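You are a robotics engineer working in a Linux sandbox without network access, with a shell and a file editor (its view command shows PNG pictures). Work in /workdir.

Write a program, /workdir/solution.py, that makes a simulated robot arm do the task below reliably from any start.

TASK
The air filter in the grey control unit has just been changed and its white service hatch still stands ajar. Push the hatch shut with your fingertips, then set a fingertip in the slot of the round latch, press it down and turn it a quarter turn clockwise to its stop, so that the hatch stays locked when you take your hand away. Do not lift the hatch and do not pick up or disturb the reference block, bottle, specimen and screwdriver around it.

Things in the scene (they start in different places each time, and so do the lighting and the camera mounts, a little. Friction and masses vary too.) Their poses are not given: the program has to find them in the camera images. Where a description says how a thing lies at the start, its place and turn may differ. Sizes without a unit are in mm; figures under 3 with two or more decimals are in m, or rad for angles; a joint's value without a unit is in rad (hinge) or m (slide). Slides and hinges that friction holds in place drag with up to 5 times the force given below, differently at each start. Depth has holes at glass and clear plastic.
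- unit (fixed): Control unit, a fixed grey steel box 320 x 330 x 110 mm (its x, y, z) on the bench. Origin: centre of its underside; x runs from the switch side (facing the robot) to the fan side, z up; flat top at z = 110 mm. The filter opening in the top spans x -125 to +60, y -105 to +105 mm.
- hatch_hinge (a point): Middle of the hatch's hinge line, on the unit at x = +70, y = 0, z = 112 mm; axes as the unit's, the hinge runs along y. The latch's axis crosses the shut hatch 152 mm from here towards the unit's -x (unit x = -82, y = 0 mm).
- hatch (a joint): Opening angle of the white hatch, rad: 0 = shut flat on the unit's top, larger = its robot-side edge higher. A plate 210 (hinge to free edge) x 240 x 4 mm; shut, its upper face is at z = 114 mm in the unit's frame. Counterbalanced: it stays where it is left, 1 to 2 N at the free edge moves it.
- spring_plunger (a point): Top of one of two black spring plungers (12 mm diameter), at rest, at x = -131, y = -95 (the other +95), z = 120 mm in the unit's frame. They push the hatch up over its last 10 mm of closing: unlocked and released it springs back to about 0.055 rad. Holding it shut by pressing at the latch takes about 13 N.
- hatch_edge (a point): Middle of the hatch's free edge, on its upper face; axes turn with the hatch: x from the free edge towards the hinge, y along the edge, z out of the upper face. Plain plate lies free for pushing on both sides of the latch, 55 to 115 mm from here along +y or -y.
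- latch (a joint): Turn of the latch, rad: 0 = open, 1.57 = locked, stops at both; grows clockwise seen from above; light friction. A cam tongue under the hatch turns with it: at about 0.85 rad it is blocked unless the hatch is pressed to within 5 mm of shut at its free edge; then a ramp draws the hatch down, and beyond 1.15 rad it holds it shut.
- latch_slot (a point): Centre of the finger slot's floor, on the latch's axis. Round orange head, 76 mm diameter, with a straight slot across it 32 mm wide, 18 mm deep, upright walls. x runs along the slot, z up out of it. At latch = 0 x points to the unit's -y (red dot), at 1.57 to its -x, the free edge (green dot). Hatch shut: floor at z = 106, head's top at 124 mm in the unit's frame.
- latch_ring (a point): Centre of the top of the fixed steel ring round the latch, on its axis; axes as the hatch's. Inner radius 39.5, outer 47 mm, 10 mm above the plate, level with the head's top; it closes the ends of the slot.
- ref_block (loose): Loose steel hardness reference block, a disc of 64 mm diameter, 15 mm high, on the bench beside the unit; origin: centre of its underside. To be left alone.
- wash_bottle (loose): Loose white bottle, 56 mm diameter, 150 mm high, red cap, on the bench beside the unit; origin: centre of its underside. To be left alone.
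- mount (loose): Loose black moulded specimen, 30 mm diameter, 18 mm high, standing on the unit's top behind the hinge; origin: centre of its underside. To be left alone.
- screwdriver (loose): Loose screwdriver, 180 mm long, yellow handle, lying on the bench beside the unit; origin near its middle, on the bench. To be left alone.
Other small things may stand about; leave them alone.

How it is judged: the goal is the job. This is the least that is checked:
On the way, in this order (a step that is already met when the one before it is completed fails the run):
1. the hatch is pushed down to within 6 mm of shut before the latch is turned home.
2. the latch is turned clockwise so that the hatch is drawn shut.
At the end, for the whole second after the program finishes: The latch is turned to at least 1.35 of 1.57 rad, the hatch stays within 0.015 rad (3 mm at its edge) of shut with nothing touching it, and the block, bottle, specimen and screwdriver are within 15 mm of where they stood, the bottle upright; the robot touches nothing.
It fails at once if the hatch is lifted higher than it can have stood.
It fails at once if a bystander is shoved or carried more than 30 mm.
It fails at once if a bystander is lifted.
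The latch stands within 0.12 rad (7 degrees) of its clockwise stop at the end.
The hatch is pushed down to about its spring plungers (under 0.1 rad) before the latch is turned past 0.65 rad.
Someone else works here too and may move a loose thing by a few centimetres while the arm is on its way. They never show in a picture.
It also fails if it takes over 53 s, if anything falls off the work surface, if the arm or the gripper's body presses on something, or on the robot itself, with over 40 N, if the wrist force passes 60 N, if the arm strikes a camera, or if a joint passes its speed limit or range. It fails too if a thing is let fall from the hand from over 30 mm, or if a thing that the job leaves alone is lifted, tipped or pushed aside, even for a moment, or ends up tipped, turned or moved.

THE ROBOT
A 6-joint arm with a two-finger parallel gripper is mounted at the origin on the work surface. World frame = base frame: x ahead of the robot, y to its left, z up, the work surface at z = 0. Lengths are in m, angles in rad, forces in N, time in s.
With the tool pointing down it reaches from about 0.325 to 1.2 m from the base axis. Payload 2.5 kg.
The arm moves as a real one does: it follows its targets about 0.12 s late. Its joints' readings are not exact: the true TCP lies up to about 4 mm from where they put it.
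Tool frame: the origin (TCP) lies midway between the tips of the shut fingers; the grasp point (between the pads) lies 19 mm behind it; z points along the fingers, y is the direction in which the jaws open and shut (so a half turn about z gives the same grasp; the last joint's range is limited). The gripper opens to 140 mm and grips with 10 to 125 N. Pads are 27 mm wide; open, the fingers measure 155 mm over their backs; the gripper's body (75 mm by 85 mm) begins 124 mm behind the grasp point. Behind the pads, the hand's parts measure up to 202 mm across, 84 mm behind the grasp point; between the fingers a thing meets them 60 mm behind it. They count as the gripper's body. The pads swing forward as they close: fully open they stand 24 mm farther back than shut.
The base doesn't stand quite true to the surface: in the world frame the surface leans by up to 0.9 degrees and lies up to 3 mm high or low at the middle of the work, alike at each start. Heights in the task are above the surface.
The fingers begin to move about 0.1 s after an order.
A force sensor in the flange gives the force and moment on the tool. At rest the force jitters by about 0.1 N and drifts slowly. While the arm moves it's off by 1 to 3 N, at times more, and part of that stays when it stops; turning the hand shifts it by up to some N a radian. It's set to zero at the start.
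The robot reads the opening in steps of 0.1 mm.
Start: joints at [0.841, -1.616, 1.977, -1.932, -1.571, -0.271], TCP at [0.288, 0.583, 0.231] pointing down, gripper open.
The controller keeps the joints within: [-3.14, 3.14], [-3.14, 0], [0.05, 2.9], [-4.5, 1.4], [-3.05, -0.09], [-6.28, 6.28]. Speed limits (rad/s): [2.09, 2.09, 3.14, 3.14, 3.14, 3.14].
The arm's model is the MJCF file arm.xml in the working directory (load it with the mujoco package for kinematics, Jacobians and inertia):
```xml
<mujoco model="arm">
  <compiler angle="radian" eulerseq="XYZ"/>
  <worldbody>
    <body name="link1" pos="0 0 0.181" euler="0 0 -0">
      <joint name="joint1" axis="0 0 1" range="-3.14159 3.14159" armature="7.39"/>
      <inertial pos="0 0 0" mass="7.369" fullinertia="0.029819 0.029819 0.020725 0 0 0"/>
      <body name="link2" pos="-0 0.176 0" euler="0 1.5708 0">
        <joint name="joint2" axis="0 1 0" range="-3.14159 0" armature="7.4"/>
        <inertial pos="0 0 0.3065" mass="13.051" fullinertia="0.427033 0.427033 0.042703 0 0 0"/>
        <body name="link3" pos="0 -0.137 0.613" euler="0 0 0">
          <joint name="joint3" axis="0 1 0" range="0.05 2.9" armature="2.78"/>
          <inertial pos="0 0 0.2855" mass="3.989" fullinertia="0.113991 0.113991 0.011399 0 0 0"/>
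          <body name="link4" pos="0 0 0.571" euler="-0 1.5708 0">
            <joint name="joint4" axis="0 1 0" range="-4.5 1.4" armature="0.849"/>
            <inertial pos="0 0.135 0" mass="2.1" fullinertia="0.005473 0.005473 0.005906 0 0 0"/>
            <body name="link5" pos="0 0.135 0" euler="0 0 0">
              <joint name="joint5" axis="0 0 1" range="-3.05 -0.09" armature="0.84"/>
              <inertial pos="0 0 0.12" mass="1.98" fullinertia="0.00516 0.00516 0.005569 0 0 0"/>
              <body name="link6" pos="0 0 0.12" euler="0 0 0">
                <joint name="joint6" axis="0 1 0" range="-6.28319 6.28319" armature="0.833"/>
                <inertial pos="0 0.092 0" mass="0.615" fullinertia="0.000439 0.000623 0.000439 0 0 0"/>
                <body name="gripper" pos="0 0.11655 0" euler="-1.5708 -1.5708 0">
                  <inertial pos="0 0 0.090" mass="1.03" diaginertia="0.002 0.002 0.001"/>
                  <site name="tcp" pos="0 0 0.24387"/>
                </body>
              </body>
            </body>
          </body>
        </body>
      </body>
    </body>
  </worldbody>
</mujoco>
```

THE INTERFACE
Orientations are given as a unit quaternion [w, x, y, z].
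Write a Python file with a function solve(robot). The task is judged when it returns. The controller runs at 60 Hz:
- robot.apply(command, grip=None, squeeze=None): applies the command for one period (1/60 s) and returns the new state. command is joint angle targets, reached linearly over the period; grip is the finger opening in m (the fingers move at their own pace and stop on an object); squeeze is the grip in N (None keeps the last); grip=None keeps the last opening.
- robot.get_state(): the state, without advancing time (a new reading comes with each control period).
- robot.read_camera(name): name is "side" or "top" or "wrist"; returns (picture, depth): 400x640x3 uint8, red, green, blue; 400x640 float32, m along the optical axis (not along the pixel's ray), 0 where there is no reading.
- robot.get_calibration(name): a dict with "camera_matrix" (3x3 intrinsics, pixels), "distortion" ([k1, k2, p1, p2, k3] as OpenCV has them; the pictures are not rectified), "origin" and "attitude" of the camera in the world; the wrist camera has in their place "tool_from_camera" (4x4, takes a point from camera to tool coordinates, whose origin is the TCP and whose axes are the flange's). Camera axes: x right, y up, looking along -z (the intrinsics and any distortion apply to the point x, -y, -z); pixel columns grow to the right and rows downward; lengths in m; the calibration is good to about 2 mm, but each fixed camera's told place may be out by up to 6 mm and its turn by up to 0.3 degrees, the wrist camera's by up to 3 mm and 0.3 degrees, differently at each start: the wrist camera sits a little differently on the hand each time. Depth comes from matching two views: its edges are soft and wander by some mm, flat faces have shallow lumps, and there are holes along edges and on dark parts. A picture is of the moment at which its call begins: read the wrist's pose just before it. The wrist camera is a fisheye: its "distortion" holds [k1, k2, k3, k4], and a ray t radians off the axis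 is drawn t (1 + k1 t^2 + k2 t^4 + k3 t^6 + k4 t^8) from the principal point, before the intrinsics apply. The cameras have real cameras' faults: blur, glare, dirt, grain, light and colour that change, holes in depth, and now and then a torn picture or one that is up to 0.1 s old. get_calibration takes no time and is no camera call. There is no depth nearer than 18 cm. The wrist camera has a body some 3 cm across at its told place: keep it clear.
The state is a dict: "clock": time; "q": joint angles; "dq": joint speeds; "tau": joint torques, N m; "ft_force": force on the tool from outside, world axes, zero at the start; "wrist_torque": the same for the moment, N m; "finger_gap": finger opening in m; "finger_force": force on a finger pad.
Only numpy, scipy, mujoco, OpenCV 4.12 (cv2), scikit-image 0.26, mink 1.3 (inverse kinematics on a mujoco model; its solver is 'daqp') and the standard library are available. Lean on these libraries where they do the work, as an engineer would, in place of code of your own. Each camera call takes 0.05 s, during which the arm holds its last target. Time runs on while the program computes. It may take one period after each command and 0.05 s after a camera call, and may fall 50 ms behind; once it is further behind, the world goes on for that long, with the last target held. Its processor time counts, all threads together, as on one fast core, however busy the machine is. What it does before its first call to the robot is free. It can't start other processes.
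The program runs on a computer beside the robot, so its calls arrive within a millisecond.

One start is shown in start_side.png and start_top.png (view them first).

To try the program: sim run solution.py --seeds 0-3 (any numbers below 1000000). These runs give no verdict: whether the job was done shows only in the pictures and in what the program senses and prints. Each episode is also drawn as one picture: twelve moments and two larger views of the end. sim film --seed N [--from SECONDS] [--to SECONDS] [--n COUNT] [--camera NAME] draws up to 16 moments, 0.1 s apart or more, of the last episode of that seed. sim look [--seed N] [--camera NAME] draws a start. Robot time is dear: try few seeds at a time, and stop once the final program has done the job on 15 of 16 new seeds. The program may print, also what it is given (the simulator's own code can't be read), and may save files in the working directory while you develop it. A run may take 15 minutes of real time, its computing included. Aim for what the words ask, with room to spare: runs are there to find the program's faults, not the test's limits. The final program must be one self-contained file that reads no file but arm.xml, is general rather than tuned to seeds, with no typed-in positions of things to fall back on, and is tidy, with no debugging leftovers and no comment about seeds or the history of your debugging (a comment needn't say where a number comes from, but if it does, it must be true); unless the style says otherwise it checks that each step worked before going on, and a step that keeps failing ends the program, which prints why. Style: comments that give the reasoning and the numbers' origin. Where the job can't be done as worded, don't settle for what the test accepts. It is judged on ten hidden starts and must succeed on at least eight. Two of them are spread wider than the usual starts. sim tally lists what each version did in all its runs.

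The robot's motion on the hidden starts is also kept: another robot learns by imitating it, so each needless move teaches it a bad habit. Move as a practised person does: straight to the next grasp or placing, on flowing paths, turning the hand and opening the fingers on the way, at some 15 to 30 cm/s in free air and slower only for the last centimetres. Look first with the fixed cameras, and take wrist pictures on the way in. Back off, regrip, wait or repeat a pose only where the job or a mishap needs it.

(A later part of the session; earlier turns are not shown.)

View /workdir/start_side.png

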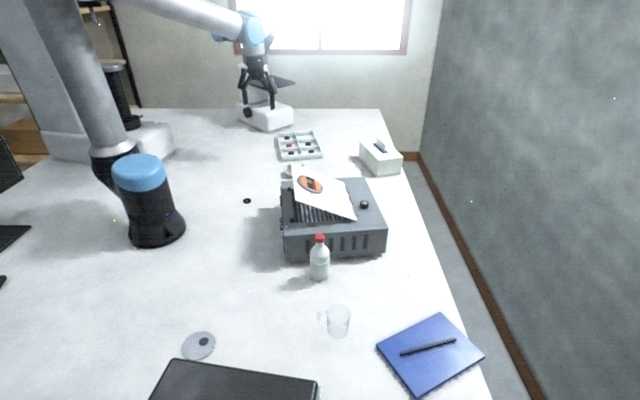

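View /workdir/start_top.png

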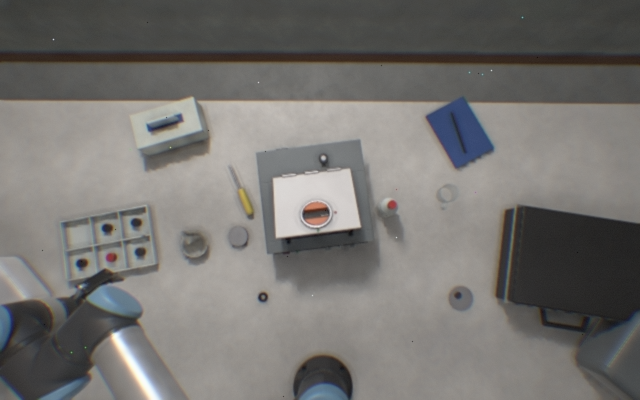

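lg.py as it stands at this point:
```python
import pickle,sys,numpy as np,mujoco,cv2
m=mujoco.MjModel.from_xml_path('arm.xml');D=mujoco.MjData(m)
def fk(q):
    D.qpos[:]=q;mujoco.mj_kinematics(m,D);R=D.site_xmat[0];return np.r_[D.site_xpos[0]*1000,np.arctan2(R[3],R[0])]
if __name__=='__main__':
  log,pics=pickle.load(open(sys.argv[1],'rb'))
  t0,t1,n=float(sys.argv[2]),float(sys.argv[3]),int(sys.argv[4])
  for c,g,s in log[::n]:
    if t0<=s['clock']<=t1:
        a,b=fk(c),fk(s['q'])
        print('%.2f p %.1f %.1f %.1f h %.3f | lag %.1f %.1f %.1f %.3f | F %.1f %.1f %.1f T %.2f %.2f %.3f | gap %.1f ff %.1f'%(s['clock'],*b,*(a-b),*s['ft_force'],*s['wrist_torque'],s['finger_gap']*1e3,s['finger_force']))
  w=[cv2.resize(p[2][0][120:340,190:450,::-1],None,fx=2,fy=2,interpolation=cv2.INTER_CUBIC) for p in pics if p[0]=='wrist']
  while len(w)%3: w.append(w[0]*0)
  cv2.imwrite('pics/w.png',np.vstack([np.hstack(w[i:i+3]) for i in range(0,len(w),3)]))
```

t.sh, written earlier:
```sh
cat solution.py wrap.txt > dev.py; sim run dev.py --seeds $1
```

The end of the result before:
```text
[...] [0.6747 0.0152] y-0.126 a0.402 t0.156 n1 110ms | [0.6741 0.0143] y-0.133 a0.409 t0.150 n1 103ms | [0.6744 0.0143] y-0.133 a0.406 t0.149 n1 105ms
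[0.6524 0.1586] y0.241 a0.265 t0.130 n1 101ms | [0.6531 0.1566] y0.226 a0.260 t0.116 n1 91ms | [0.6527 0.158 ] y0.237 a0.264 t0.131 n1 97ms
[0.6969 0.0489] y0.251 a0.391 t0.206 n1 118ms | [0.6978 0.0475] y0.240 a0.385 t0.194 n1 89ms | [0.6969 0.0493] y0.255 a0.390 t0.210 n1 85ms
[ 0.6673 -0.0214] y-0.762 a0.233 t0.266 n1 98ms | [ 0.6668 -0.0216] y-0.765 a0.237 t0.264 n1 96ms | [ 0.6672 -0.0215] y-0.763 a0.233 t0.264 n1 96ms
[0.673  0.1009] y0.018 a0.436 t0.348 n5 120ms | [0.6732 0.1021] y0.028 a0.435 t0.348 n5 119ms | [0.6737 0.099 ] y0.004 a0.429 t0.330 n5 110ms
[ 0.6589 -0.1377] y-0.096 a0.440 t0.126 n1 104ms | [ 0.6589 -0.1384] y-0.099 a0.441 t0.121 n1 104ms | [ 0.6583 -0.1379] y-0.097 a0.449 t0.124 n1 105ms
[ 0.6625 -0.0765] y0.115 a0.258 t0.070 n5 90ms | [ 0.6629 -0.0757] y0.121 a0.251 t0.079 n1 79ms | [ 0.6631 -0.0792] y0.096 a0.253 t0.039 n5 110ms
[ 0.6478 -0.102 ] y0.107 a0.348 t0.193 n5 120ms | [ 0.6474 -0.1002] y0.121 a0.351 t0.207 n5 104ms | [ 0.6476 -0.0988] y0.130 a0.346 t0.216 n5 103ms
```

```bash
cd /workdir; rm data/r_*; sh t.sh 0,2,5,9 2>&1 | tee out.txt
```

```text
seed 0: ran (10.99 s, 0.09 s of it while the program computed)
  peaks (forces smoothed over 0.04 s; joint_speed as a share of its limit): {'wrist_N': 33.36, 'joint_speed': 0.32}
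  printed:
    Hatch shut and locked: the latch is seen at 1.57 rad.
    data/r_48448.pkl
seed 2: ran (10.95 s, 0.05 s of it while the program computed)
  peaks (forces smoothed over 0.04 s; joint_speed as a share of its limit): {'wrist_N': 32.63, 'joint_speed': 0.32}
  printed:
    Hatch shut and locked: the latch is seen at 1.57 rad.
    data/r_52546.pkl
seed 5: ran (10.93 s, 0.05 s of it while the program computed)
  peaks (forces smoothed over 0.04 s; joint_speed as a share of its limit): {'wrist_N': 31.46, 'joint_speed': 0.32}
  printed:
    Hatch shut and locked: the latch is seen at 1.56 rad.
    data/r_94594.pkl
seed 9: ran (11.07 s, 0.06 s of it while the program computed)
  peaks (forces smoothed over 0.04 s; joint_speed as a share of its limit): {'wrist_N': 32.41, 'joint_speed': 0.32}
  printed:
    Hatch shut and locked: the latch is seen at 1.55 rad.
    data/r_36552.pkl
seed 0 drawn, picture: /workdir/pics/film_28_0.png
seed 2 drawn, picture: /workdir/pics/film_28_2.png
seed 5 drawn, picture: /workdir/pics/film_28_5.png
seed 9 drawn, picture: /workdir/pics/film_28_9.png
4 run
```

```bash
cd /workdir; python3 lg.py data/r_52546.pkl 2.3 12.2 4
```

View /workdir/pics/film_28_2.png

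View /workdir/pics/w.png

```text
2.33 p 460.6 59.8 231.1 h 1.078 | lag 8.6 -28.7 -1.5 0.000 | F 0.6 0.5 -0.5 T 0.01 -0.01 -0.005 | gap 0.0 ff 0.0
2.40 p 466.1 42.1 230.2 h 1.078 | lag 8.0 -28.7 -3.4 0.000 | F -1.0 0.7 1.0 T 0.02 -0.02 -0.009 | gap 0.0 ff 0.0
2.47 p 471.4 24.4 228.1 h 1.078 | lag 6.0 -26.8 -7.7 0.000 | F 0.1 -0.9 -0.1 T -0.05 -0.05 0.017 | gap 0.0 ff 0.0
2.53 p 475.5 7.9 223.6 h 1.078 | lag 1.5 -19.2 -14.1 0.000 | F 0.8 -1.3 1.6 T -0.23 -0.11 0.007 | gap 0.0 ff 0.0
2.60 p 476.8 -4.1 215.3 h 1.077 | lag -2.4 -9.4 -16.4 0.000 | F 1.4 -2.8 1.8 T -0.31 -0.15 -0.008 | gap 0.0 ff 0.0
2.67 p 475.6 -10.3 205.2 h 1.077 | lag -3.6 -3.2 -14.2 0.001 | F -1.3 -1.7 -0.6 T -0.22 -0.08 -0.014 | gap 0.0 ff 0.0
2.73 p 473.3 -12.5 196.3 h 1.077 | lag -4.1 -0.5 -11.2 0.001 | F 2.0 -0.2 -1.9 T -0.09 -0.01 0.020 | gap 0.0 ff 0.0
2.80 p 470.7 -12.8 189.1 h 1.077 | lag -4.1 0.4 -10.1 0.000 | F -0.4 -0.6 -1.0 T -0.04 0.01 -0.000 | gap 0.0 ff 0.0
2.87 p 468.2 -12.6 182.8 h 1.078 | lag -3.9 0.7 -9.9 0.000 | F -0.7 -0.2 0.1 T 0.01 0.01 -0.003 | gap 0.0 ff 0.0
2.93 p 465.9 -12.3 176.8 h 1.078 | lag -3.7 0.7 -10.0 0.000 | F -0.2 0.4 -0.7 T 0.00 0.01 -0.011 | gap -0.0 ff 0.0
3.00 p 463.6 -11.9 170.6 h 1.078 | lag -3.4 0.7 -10.1 0.000 | F 0.4 -1.1 1.4 T -0.00 -0.01 0.013 | gap -0.0 ff 0.2
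3.07 p 461.6 -11.5 164.4 h 1.078 | lag -3.0 0.6 -10.3 0.000 | F -0.1 -0.6 0.8 T -0.01 -0.03 -0.002 | gap -0.0 ff 0.0
3.13 p 459.8 -11.2 158.1 h 1.078 | lag -2.7 0.6 -10.3 0.000 | F 0.9 -0.6 1.5 T -0.12 -0.15 0.016 | gap -0.0 ff 0.2
3.20 p 458.3 -10.9 151.7 h 1.078 | lag -2.3 0.5 -10.4 0.000 | F 0.2 -1.4 1.5 T -0.17 -0.21 0.017 | gap -0.0 ff 0.3
3.27 p 456.9 -10.6 145.3 h 1.078 | lag -1.9 0.4 -10.5 -0.000 | F 0.4 -1.5 1.2 T -0.16 -0.18 -0.012 | gap -0.0 ff 0.3
3.33 p 455.8 -10.4 138.9 h 1.078 | lag -1.4 0.3 -8.8 0.000 | F 1.4 -1.5 0.9 T -0.11 -0.18 0.004 | gap -0.0 ff 0.3
3.40 p 455.0 -10.2 133.6 h 1.078 | lag -0.6 0.2 -5.3 0.000 | F 1.1 -0.6 -0.0 T -0.07 -0.16 0.018 | gap -0.0 ff 0.3
3.47 p 454.4 -10.1 130.1 h 1.078 | lag -0.1 0.0 -3.3 0.000 | F -0.0 -1.0 0.7 T -0.10 -0.14 -0.006 | gap -0.0 ff 0.3
3.53 p 454.3 -10.1 128.0 h 1.078 | lag -0.0 0.0 -2.6 0.000 | F 0.8 -1.3 1.1 T -0.10 0.07 -0.003 | gap -0.0 ff 0.3
3.60 p 454.3 -10.1 126.4 h 1.078 | lag 0.0 0.0 -2.4 0.000 | F -0.1 -1.0 2.1 T -0.05 0.18 -0.011 | gap 0.0 ff 0.3
3.67 p 454.3 -10.1 124.9 h 1.078 | lag -0.0 0.1 -2.2 0.000 | F -2.3 -1.1 5.2 T 0.05 0.96 -0.031 | gap 0.0 ff 2.1
3.73 p 454.3 -10.1 123.6 h 1.078 | lag -0.1 0.1 -2.1 0.000 | F -3.5 -0.7 5.7 T 0.05 1.25 -0.035 | gap 0.0 ff 2.5
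3.80 p 454.3 -10.1 122.4 h 1.078 | lag -0.1 0.1 -2.0 0.000 | F -4.1 0.2 7.9 T 0.11 1.52 -0.038 | gap 0.0 ff 3.1
3.87 p 454.2 -10.1 121.3 h 1.078 | lag -0.1 0.1 -1.9 0.000 | F -4.6 -0.1 8.8 T 0.11 1.70 -0.044 | gap 0.0 ff 3.6
3.93 p 454.1 -10.1 120.3 h 1.078 | lag -0.2 0.1 -1.8 -0.000 | F -4.5 0.4 9.4 T 0.16 1.76 -0.032 | gap 0.0 ff 4.1
4.00 p 454.1 -10.1 119.4 h 1.078 | lag -0.3 0.2 -1.8 0.000 | F -4.3 0.7 10.1 T 0.20 1.80 -0.024 | gap 0.0 ff 4.5
4.07 p 454.1 -10.1 118.6 h 1.078 | lag -0.3 0.2 -1.8 -0.000 | F -3.5 -0.1 10.5 T 0.22 1.78 -0.030 | gap 0.0 ff 4.9
4.13 p 454.0 -10.1 117.7 h 1.078 | lag -0.4 0.2 -1.8 -0.000 | F -4.4 0.2 11.9 T 0.26 1.75 -0.027 | gap 0.0 ff 5.4
4.20 p 454.0 -10.1 117.0 h 1.078 | lag -0.5 0.2 -1.8 -0.000 | F -4.9 0.4 12.9 T 0.29 1.70 -0.033 | gap 0.0 ff 5.8
4.27 p 454.0 -10.1 116.3 h 1.078 | lag -0.6 0.3 -1.7 -0.000 | F -5.2 1.2 17.0 T 0.50 2.23 -0.037 | gap 0.0 ff 8.0
4.38 p 454.0 -10.1 115.5 h 1.078 | lag -0.7 0.4 -0.8 -0.000 | F -9.2 3.0 26.6 T 1.08 3.81 0.008 | gap 0.0 ff 12.7
4.45 p 453.9 -10.1 115.7 h 1.078 | lag -0.6 0.3 1.0 0.000 | F -6.5 2.7 22.0 T 0.80 2.88 0.000 | gap 0.0 ff 10.4
4.52 p 453.8 -10.0 116.8 h 1.078 | lag -0.4 0.5 5.2 0.001 | F -0.7 -0.1 9.8 T -0.12 0.34 0.031 | gap 0.0 ff 4.7
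4.58 p 453.8 -9.8 120.2 h 1.079 | lag 0.1 1.4 10.1 0.002 | F 0.7 -2.5 4.8 T -0.95 -0.20 0.036 | gap -0.0 ff 2.7
4.65 p 453.9 -8.9 126.4 h 1.080 | lag 1.4 3.9 13.8 0.002 | F 0.1 -2.2 -0.7 T -0.04 0.05 0.002 | gap -0.0 ff 0.0
4.72 p 454.7 -6.4 134.5 h 1.081 | lag 3.4 7.9 13.4 0.003 | F 0.7 -1.9 0.7 T -0.12 0.10 0.001 | gap -0.0 ff 0.0
4.78 p 457.0 -1.7 142.8 h 1.082 | lag 5.0 12.1 9.0 0.003 | F 0.1 -1.4 0.2 T -0.13 0.05 -0.005 | gap -0.0 ff 0.0
4.85 p 460.4 5.6 148.5 h 1.084 | lag 5.8 14.5 4.2 0.003 | F 0.2 -0.8 0.0 T -0.08 0.03 -0.031 | gap -0.0 ff 0.0
4.92 p 464.2 14.3 151.5 h 1.085 | lag 6.2 15.5 1.3 0.003 | F -0.4 -1.8 -0.2 T -0.02 0.02 -0.014 | gap -0.0 ff 0.0
4.98 p 468.2 23.8 152.5 h 1.087 | lag 6.4 15.8 0.1 0.003 | F -0.2 -1.3 -2.1 T -0.00 0.00 -0.017 | gap -0.0 ff 0.0
5.05 p 472.2 33.5 152.7 h 1.089 | lag 6.5 15.8 -0.8 0.002 | F -1.3 -1.0 -0.3 T 0.01 -0.02 -0.016 | gap -0.0 ff 0.0
5.12 p 476.3 43.2 152.2 h 1.090 | lag 6.4 15.4 -3.2 0.002 | F -0.5 -1.8 -0.6 T 0.04 0.01 -0.015 | gap -0.0 ff 0.0
5.18 p 480.4 52.4 150.3 h 1.091 | lag 4.4 11.1 -7.8 0.001 | F 0.2 -0.4 -0.1 T 0.16 -0.07 0.015 | gap -0.0 ff 0.0
5.25 p 483.4 59.2 145.9 h 1.092 | lag 1.9 5.4 -8.8 0.000 | F 1.1 1.0 0.5 T 0.20 -0.08 -0.011 | gap -0.0 ff 0.0
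5.32 p 484.6 62.7 140.5 h 1.092 | lag 0.8 2.1 -6.8 -0.000 | F 0.7 0.6 -1.2 T 0.10 -0.03 0.002 | gap -0.0 ff 0.0
5.38 p 485.1 64.2 136.1 h 1.092 | lag 0.4 0.8 -5.7 -0.000 | F -0.6 0.3 -0.8 T 0.07 -0.02 -0.001 | gap -0.0 ff 0.0
5.45 p 485.3 64.7 132.5 h 1.092 | lag 0.2 0.3 -5.4 -0.000 | F -0.1 -0.5 -0.1 T 0.02 -0.00 -0.022 | gap -0.0 ff 0.0
5.52 p 485.4 64.9 129.1 h 1.092 | lag 0.1 0.1 -5.4 -0.000 | F -1.1 -0.3 0.9 T 0.02 -0.02 -0.001 | gap -0.0 ff 0.0
5.58 p 485.5 65.0 125.8 h 1.092 | lag 0.0 0.0 -5.3 -0.000 | F -1.3 0.7 1.1 T 0.03 -0.01 -0.003 | gap -0.0 ff 0.0
5.65 p 485.5 65.0 122.5 h 1.092 | lag 0.0 0.0 -4.1 -0.000 | F 0.0 0.1 -0.2 T 0.01 -0.02 -0.003 | gap -0.0 ff 0.0
5.72 p 485.4 65.0 120.0 h 1.092 | lag 0.1 -0.0 -3.1 -0.000 | F 0.5 -1.1 0.7 T -0.00 -0.03 0.009 | gap -0.0 ff 0.0
5.78 p 485.4 65.0 118.0 h 1.092 | lag 0.1 -0.0 -2.7 -0.000 | F -0.0 -0.2 1.5 T -0.01 -0.03 -0.013 | gap -0.0 ff 0.0
5.85 p 485.5 65.0 116.3 h 1.092 | lag 0.0 -0.0 -2.6 0.000 | F -0.2 -1.2 1.1 T -0.03 -0.08 -0.002 | gap 0.6 ff 0.1
5.92 p 486.0 64.8 115.1 h 1.092 | lag -0.5 0.2 -2.8 0.000 | F 2.9 -2.8 5.2 T -0.91 -1.26 0.033 | gap 3.4 ff 2.2
5.98 p 486.5 64.6 114.0 h 1.092 | lag -0.8 0.3 -2.9 0.000 | F 4.6 -3.2 6.3 T -1.11 -1.68 0.054 | gap 6.2 ff 2.9
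6.05 p 486.8 64.4 112.9 h 1.092 | lag -1.1 0.4 -3.0 0.000 | F 4.9 -3.6 7.9 T -1.40 -2.05 0.064 | gap 8.1 ff 3.6
6.12 p 487.1 64.3 111.8 h 1.092 | lag -1.3 0.5 -3.1 0.000 | F 6.4 -4.2 8.5 T -1.57 -2.35 0.070 | gap 9.9 ff 4.2
6.18 p 487.5 64.1 110.9 h 1.092 | lag -1.5 0.5 -3.2 0.000 | F 7.2 -4.3 10.0 T -1.65 -2.50 0.069 | gap 11.7 ff 5.2
6.25 p 487.2 64.3 109.5 h 1.092 | lag -1.1 0.3 -2.8 0.000 | F -0.0 -0.9 12.0 T -0.02 0.25 0.018 | gap 13.3 ff 6.4
6.32 p 486.7 64.5 108.2 h 1.092 | lag -0.8 0.1 -2.3 0.000 | F -2.9 0.7 13.8 T 0.63 1.26 -0.022 | gap 14.7 ff 7.4
6.38 p 486.8 64.5 107.3 h 1.092 | lag -0.9 0.1 -2.1 -0.000 | F -7.4 1.7 22.8 T 0.82 2.78 -0.103 | gap 14.7 ff 12.2
6.45 p 486.9 64.5 106.9 h 1.092 | lag -1.1 0.2 -1.7 -0.005 | F -11.1 2.3 30.2 T 1.00 4.01 -0.115 | gap 14.7 ff 15.8
6.52 p 486.9 64.5 106.7 h 1.088 | lag -1.4 0.2 -1.4 -0.020 | F -12.0 2.1 31.3 T 1.06 4.06 0.081 | gap 14.7 ff 16.4
6.58 p 486.8 64.5 106.8 h 1.076 | lag -1.5 0.3 -1.3 -0.039 | F -8.8 1.8 28.1 T 0.85 3.23 0.255 | gap 14.7 ff 15.0
6.65 p 486.7 64.5 106.9 h 1.052 | lag -1.6 0.3 -1.3 -0.060 | F -7.4 1.6 25.7 T 0.68 2.56 0.263 | gap 14.7 ff 14.0
6.72 p 486.5 64.5 107.0 h 1.015 | lag -1.6 0.3 -1.4 -0.081 | F -4.3 1.9 23.0 T 0.54 2.08 0.260 | gap 14.7 ff 13.3
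6.78 p 486.4 64.5 107.1 h 0.964 | lag -1.5 0.3 -1.4 -0.097 | F -4.3 0.6 23.1 T 0.42 1.92 0.246 | gap 14.7 ff 12.9
6.85 p 486.2 64.6 107.1 h 0.904 | lag -1.5 0.3 -1.4 -0.104 | F -4.6 0.7 24.2 T 0.36 1.99 0.236 | gap 14.7 ff 13.0
6.92 p 486.0 64.6 107.1 h 0.840 | lag -1.4 0.3 -1.3 -0.107 | F -6.2 0.5 24.6 T 0.39 2.18 0.252 | gap 14.7 ff 13.2
6.98 p 485.9 64.6 107.1 h 0.774 | lag -1.4 0.3 -1.3 -0.107 | F -5.9 0.2 24.9 T 0.47 2.30 0.242 | gap 14.7 ff 13.0
7.05 p 485.7 64.6 107.1 h 0.708 | lag -1.4 0.3 -1.3 -0.108 | F -6.9 1.5 23.8 T 0.56 2.38 0.229 | gap 14.7 ff 12.7
7.12 p 485.6 64.7 107.1 h 0.641 | lag -1.4 0.2 -1.3 -0.108 | F -6.0 1.9 24.2 T 0.69 2.40 0.243 | gap 14.7 ff 13.0
7.18 p 485.4 64.7 107.1 h 0.575 | lag -1.3 0.2 -1.2 -0.108 | F -7.7 1.8 24.4 T 0.83 2.42 0.229 | gap 14.7 ff 12.8
7.25 p 485.2 64.8 107.1 h 0.508 | lag -1.3 0.2 -1.2 -0.108 | F -8.2 1.9 23.8 T 0.98 2.40 0.229 | gap 14.7 ff 12.6
7.32 p 485.1 64.9 107.1 h 0.442 | lag -1.3 0.2 -1.2 -0.108 | F -8.9 2.3 22.8 T 1.20 2.38 0.252 | gap 14.7 ff 12.4
7.38 p 484.9 65.0 107.1 h 0.375 | lag -1.3 0.1 -1.2 -0.108 | F -7.1 3.7 22.8 T 1.40 2.34 0.260 | gap 14.7 ff 12.2
7.45 p 484.8 65.1 107.1 h 0.308 | lag -1.3 0.1 -1.2 -0.108 | F -7.1 3.6 22.5 T 1.64 2.27 0.247 | gap 14.7 ff 12.1
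7.52 p 484.6 65.2 107.1 h 0.242 | lag -1.3 0.1 -1.2 -0.108 | F -6.0 4.8 22.4 T 1.94 2.15 0.264 | gap 14.7 ff 12.1
7.58 p 484.5 65.3 107.1 h 0.175 | lag -1.3 0.0 -1.2 -0.108 | F -6.0 5.2 23.8 T 2.16 2.08 0.258 | gap 14.7 ff 12.3
7.65 p 484.4 65.5 107.1 h 0.108 | lag -1.3 0.0 -1.2 -0.108 | F -6.8 5.2 22.2 T 2.36 1.95 0.245 | gap 14.7 ff 12.5
7.72 p 484.3 65.6 107.2 h 0.042 | lag -1.3 0.0 -1.2 -0.107 | F -5.6 6.2 21.0 T 2.50 1.77 0.263 | gap 14.7 ff 12.6
7.78 p 484.3 65.8 107.2 h -0.024 | lag -1.3 0.0 -1.3 -0.096 | F -7.0 7.3 21.0 T 2.66 1.48 0.247 | gap 14.7 ff 13.0
7.85 p 484.2 65.9 107.2 h -0.083 | lag -1.4 0.0 -1.3 -0.078 | F -5.9 6.2 21.4 T 2.72 1.25 0.245 | gap 14.7 ff 13.0
7.92 p 484.1 66.0 107.2 h -0.130 | lag -1.4 0.0 -1.3 -0.057 | F -4.4 6.0 21.5 T 2.63 1.07 0.259 | gap 14.7 ff 13.0
7.98 p 484.1 66.2 107.2 h -0.165 | lag -1.4 0.0 -1.4 -0.039 | F -4.0 5.9 21.9 T 2.41 0.94 0.257 | gap 14.7 ff 12.9
8.05 p 484.1 66.3 107.2 h -0.189 | lag -1.5 0.1 -1.4 -0.032 | F -1.5 6.5 20.8 T 2.31 0.18 0.312 | gap 14.7 ff 13.3
8.12 p 484.3 66.4 107.3 h -0.209 | lag -1.7 0.1 -1.6 -0.029 | F 1.5 6.5 19.1 T 2.40 -0.98 0.400 | gap 14.7 ff 14.6
8.18 p 484.5 66.5 107.4 h -0.226 | lag -1.8 0.1 -1.7 -0.028 | F 3.8 5.4 17.0 T 2.47 -1.88 0.442 | gap 14.7 ff 15.2
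8.25 p 484.7 66.6 107.4 h -0.243 | lag -1.9 0.1 -1.8 -0.028 | F 5.1 6.6 16.0 T 2.50 -2.50 0.468 | gap 14.7 ff 15.7
8.32 p 484.9 66.7 107.4 h -0.260 | lag -2.0 0.1 -2.0 -0.027 | F 6.6 6.2 15.7 T 2.52 -2.82 0.508 | gap 14.7 ff 16.2
8.38 p 485.2 66.9 107.4 h -0.277 | lag -2.0 0.1 -2.1 -0.027 | F 6.7 6.1 17.6 T 2.49 -2.85 0.548 | gap 14.7 ff 17.1
8.45 p 485.4 67.0 107.3 h -0.293 | lag -2.1 0.2 -2.1 -0.027 | F 8.3 5.6 17.5 T 2.48 -2.95 0.580 | gap 14.7 ff 17.7
8.52 p 485.6 67.1 107.3 h -0.310 | lag -2.2 0.2 -2.2 -0.027 | F 7.0 5.2 18.4 T 2.39 -2.89 0.616 | gap 14.7 ff 18.6
8.58 p 485.8 67.1 107.2 h -0.326 | lag -2.3 0.2 -1.7 0.008 | F 5.5 3.9 18.1 T 1.85 -2.55 0.806 | gap 14.7 ff 22.2
8.65 p 485.8 67.2 107.4 h -0.324 | lag -2.2 0.1 1.1 0.006 | F 8.1 2.4 13.3 T 1.41 -3.33 0.702 | gap 14.7 ff 19.5
8.72 p 484.8 66.7 108.7 h -0.321 | lag -1.3 0.6 6.0 0.002 | F -1.0 -3.7 0.4 T -0.42 -0.14 -0.014 | gap 1.7 ff 0.5
8.78 p 483.5 67.3 112.0 h -0.319 | lag -0.2 0.1 12.0 0.001 | F -1.8 -1.9 -2.6 T 0.05 0.01 -0.017 | gap 0.0 ff 0.0
8.85 p 483.1 67.4 119.1 h -0.319 | lag -0.5 0.2 16.6 0.000 | F -2.5 -1.1 -0.8 T 0.01 -0.05 -0.021 | gap 0.0 ff 0.0
8.92 p 482.7 67.6 129.0 h -0.319 | lag -1.8 0.6 18.5 0.000 | F -1.9 -1.6 -1.7 T 0.02 -0.06 -0.031 | gap 0.0 ff 0.0
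8.98 p 481.7 67.9 140.3 h -0.319 | lag -3.8 1.3 18.7 0.000 | F -2.0 -1.9 0.2 T -0.01 -0.09 -0.015 | gap 0.0 ff 0.0
9.05 p 479.5 68.7 151.9 h -0.318 | lag -6.4 2.1 17.9 0.000 | F -1.2 -2.2 0.3 T -0.01 -0.10 -0.042 | gap 0.0 ff 0.0
9.12 p 475.7 69.9 163.0 h -0.318 | lag -9.3 3.0 16.5 0.000 | F -0.9 -2.0 0.6 T -0.01 -0.10 -0.007 | gap 0.0 ff 0.0
9.18 p 470.2 71.7 173.3 h -0.318 | lag -11.6 3.8 13.9 0.000 | F -0.4 -1.4 -1.3 T -0.00 -0.11 -0.002 | gap 0.0 ff 0.0
9.25 p 463.4 74.0 182.1 h -0.318 | lag -11.4 3.7 10.0 0.000 | F -0.9 -0.5 -0.2 T 0.01 -0.02 -0.026 | gap 0.0 ff 0.0
9.32 p 456.6 76.3 188.5 h -0.318 | lag -9.0 2.9 6.3 -0.000 | F -2.8 -1.5 0.6 T 0.04 0.04 -0.018 | gap 0.0 ff 0.0
9.38 p 451.2 78.1 192.6 h -0.318 | lag -5.4 1.7 3.1 -0.000 | F -3.7 -1.0 0.9 T 0.07 0.09 -0.027 | gap 0.0 ff 0.0
9.45 p 447.9 79.2 194.8 h -0.318 | lag -2.3 0.7 1.1 -0.000 | F -2.5 -1.5 0.5 T 0.06 0.12 -0.022 | gap 0.0 ff 0.0
9.52 p 446.4 79.6 195.6 h -0.318 | lag -0.8 0.2 0.3 -0.000 | F -2.6 -2.1 0.1 T 0.05 0.03 -0.009 | gap 0.0 ff 0.0
```

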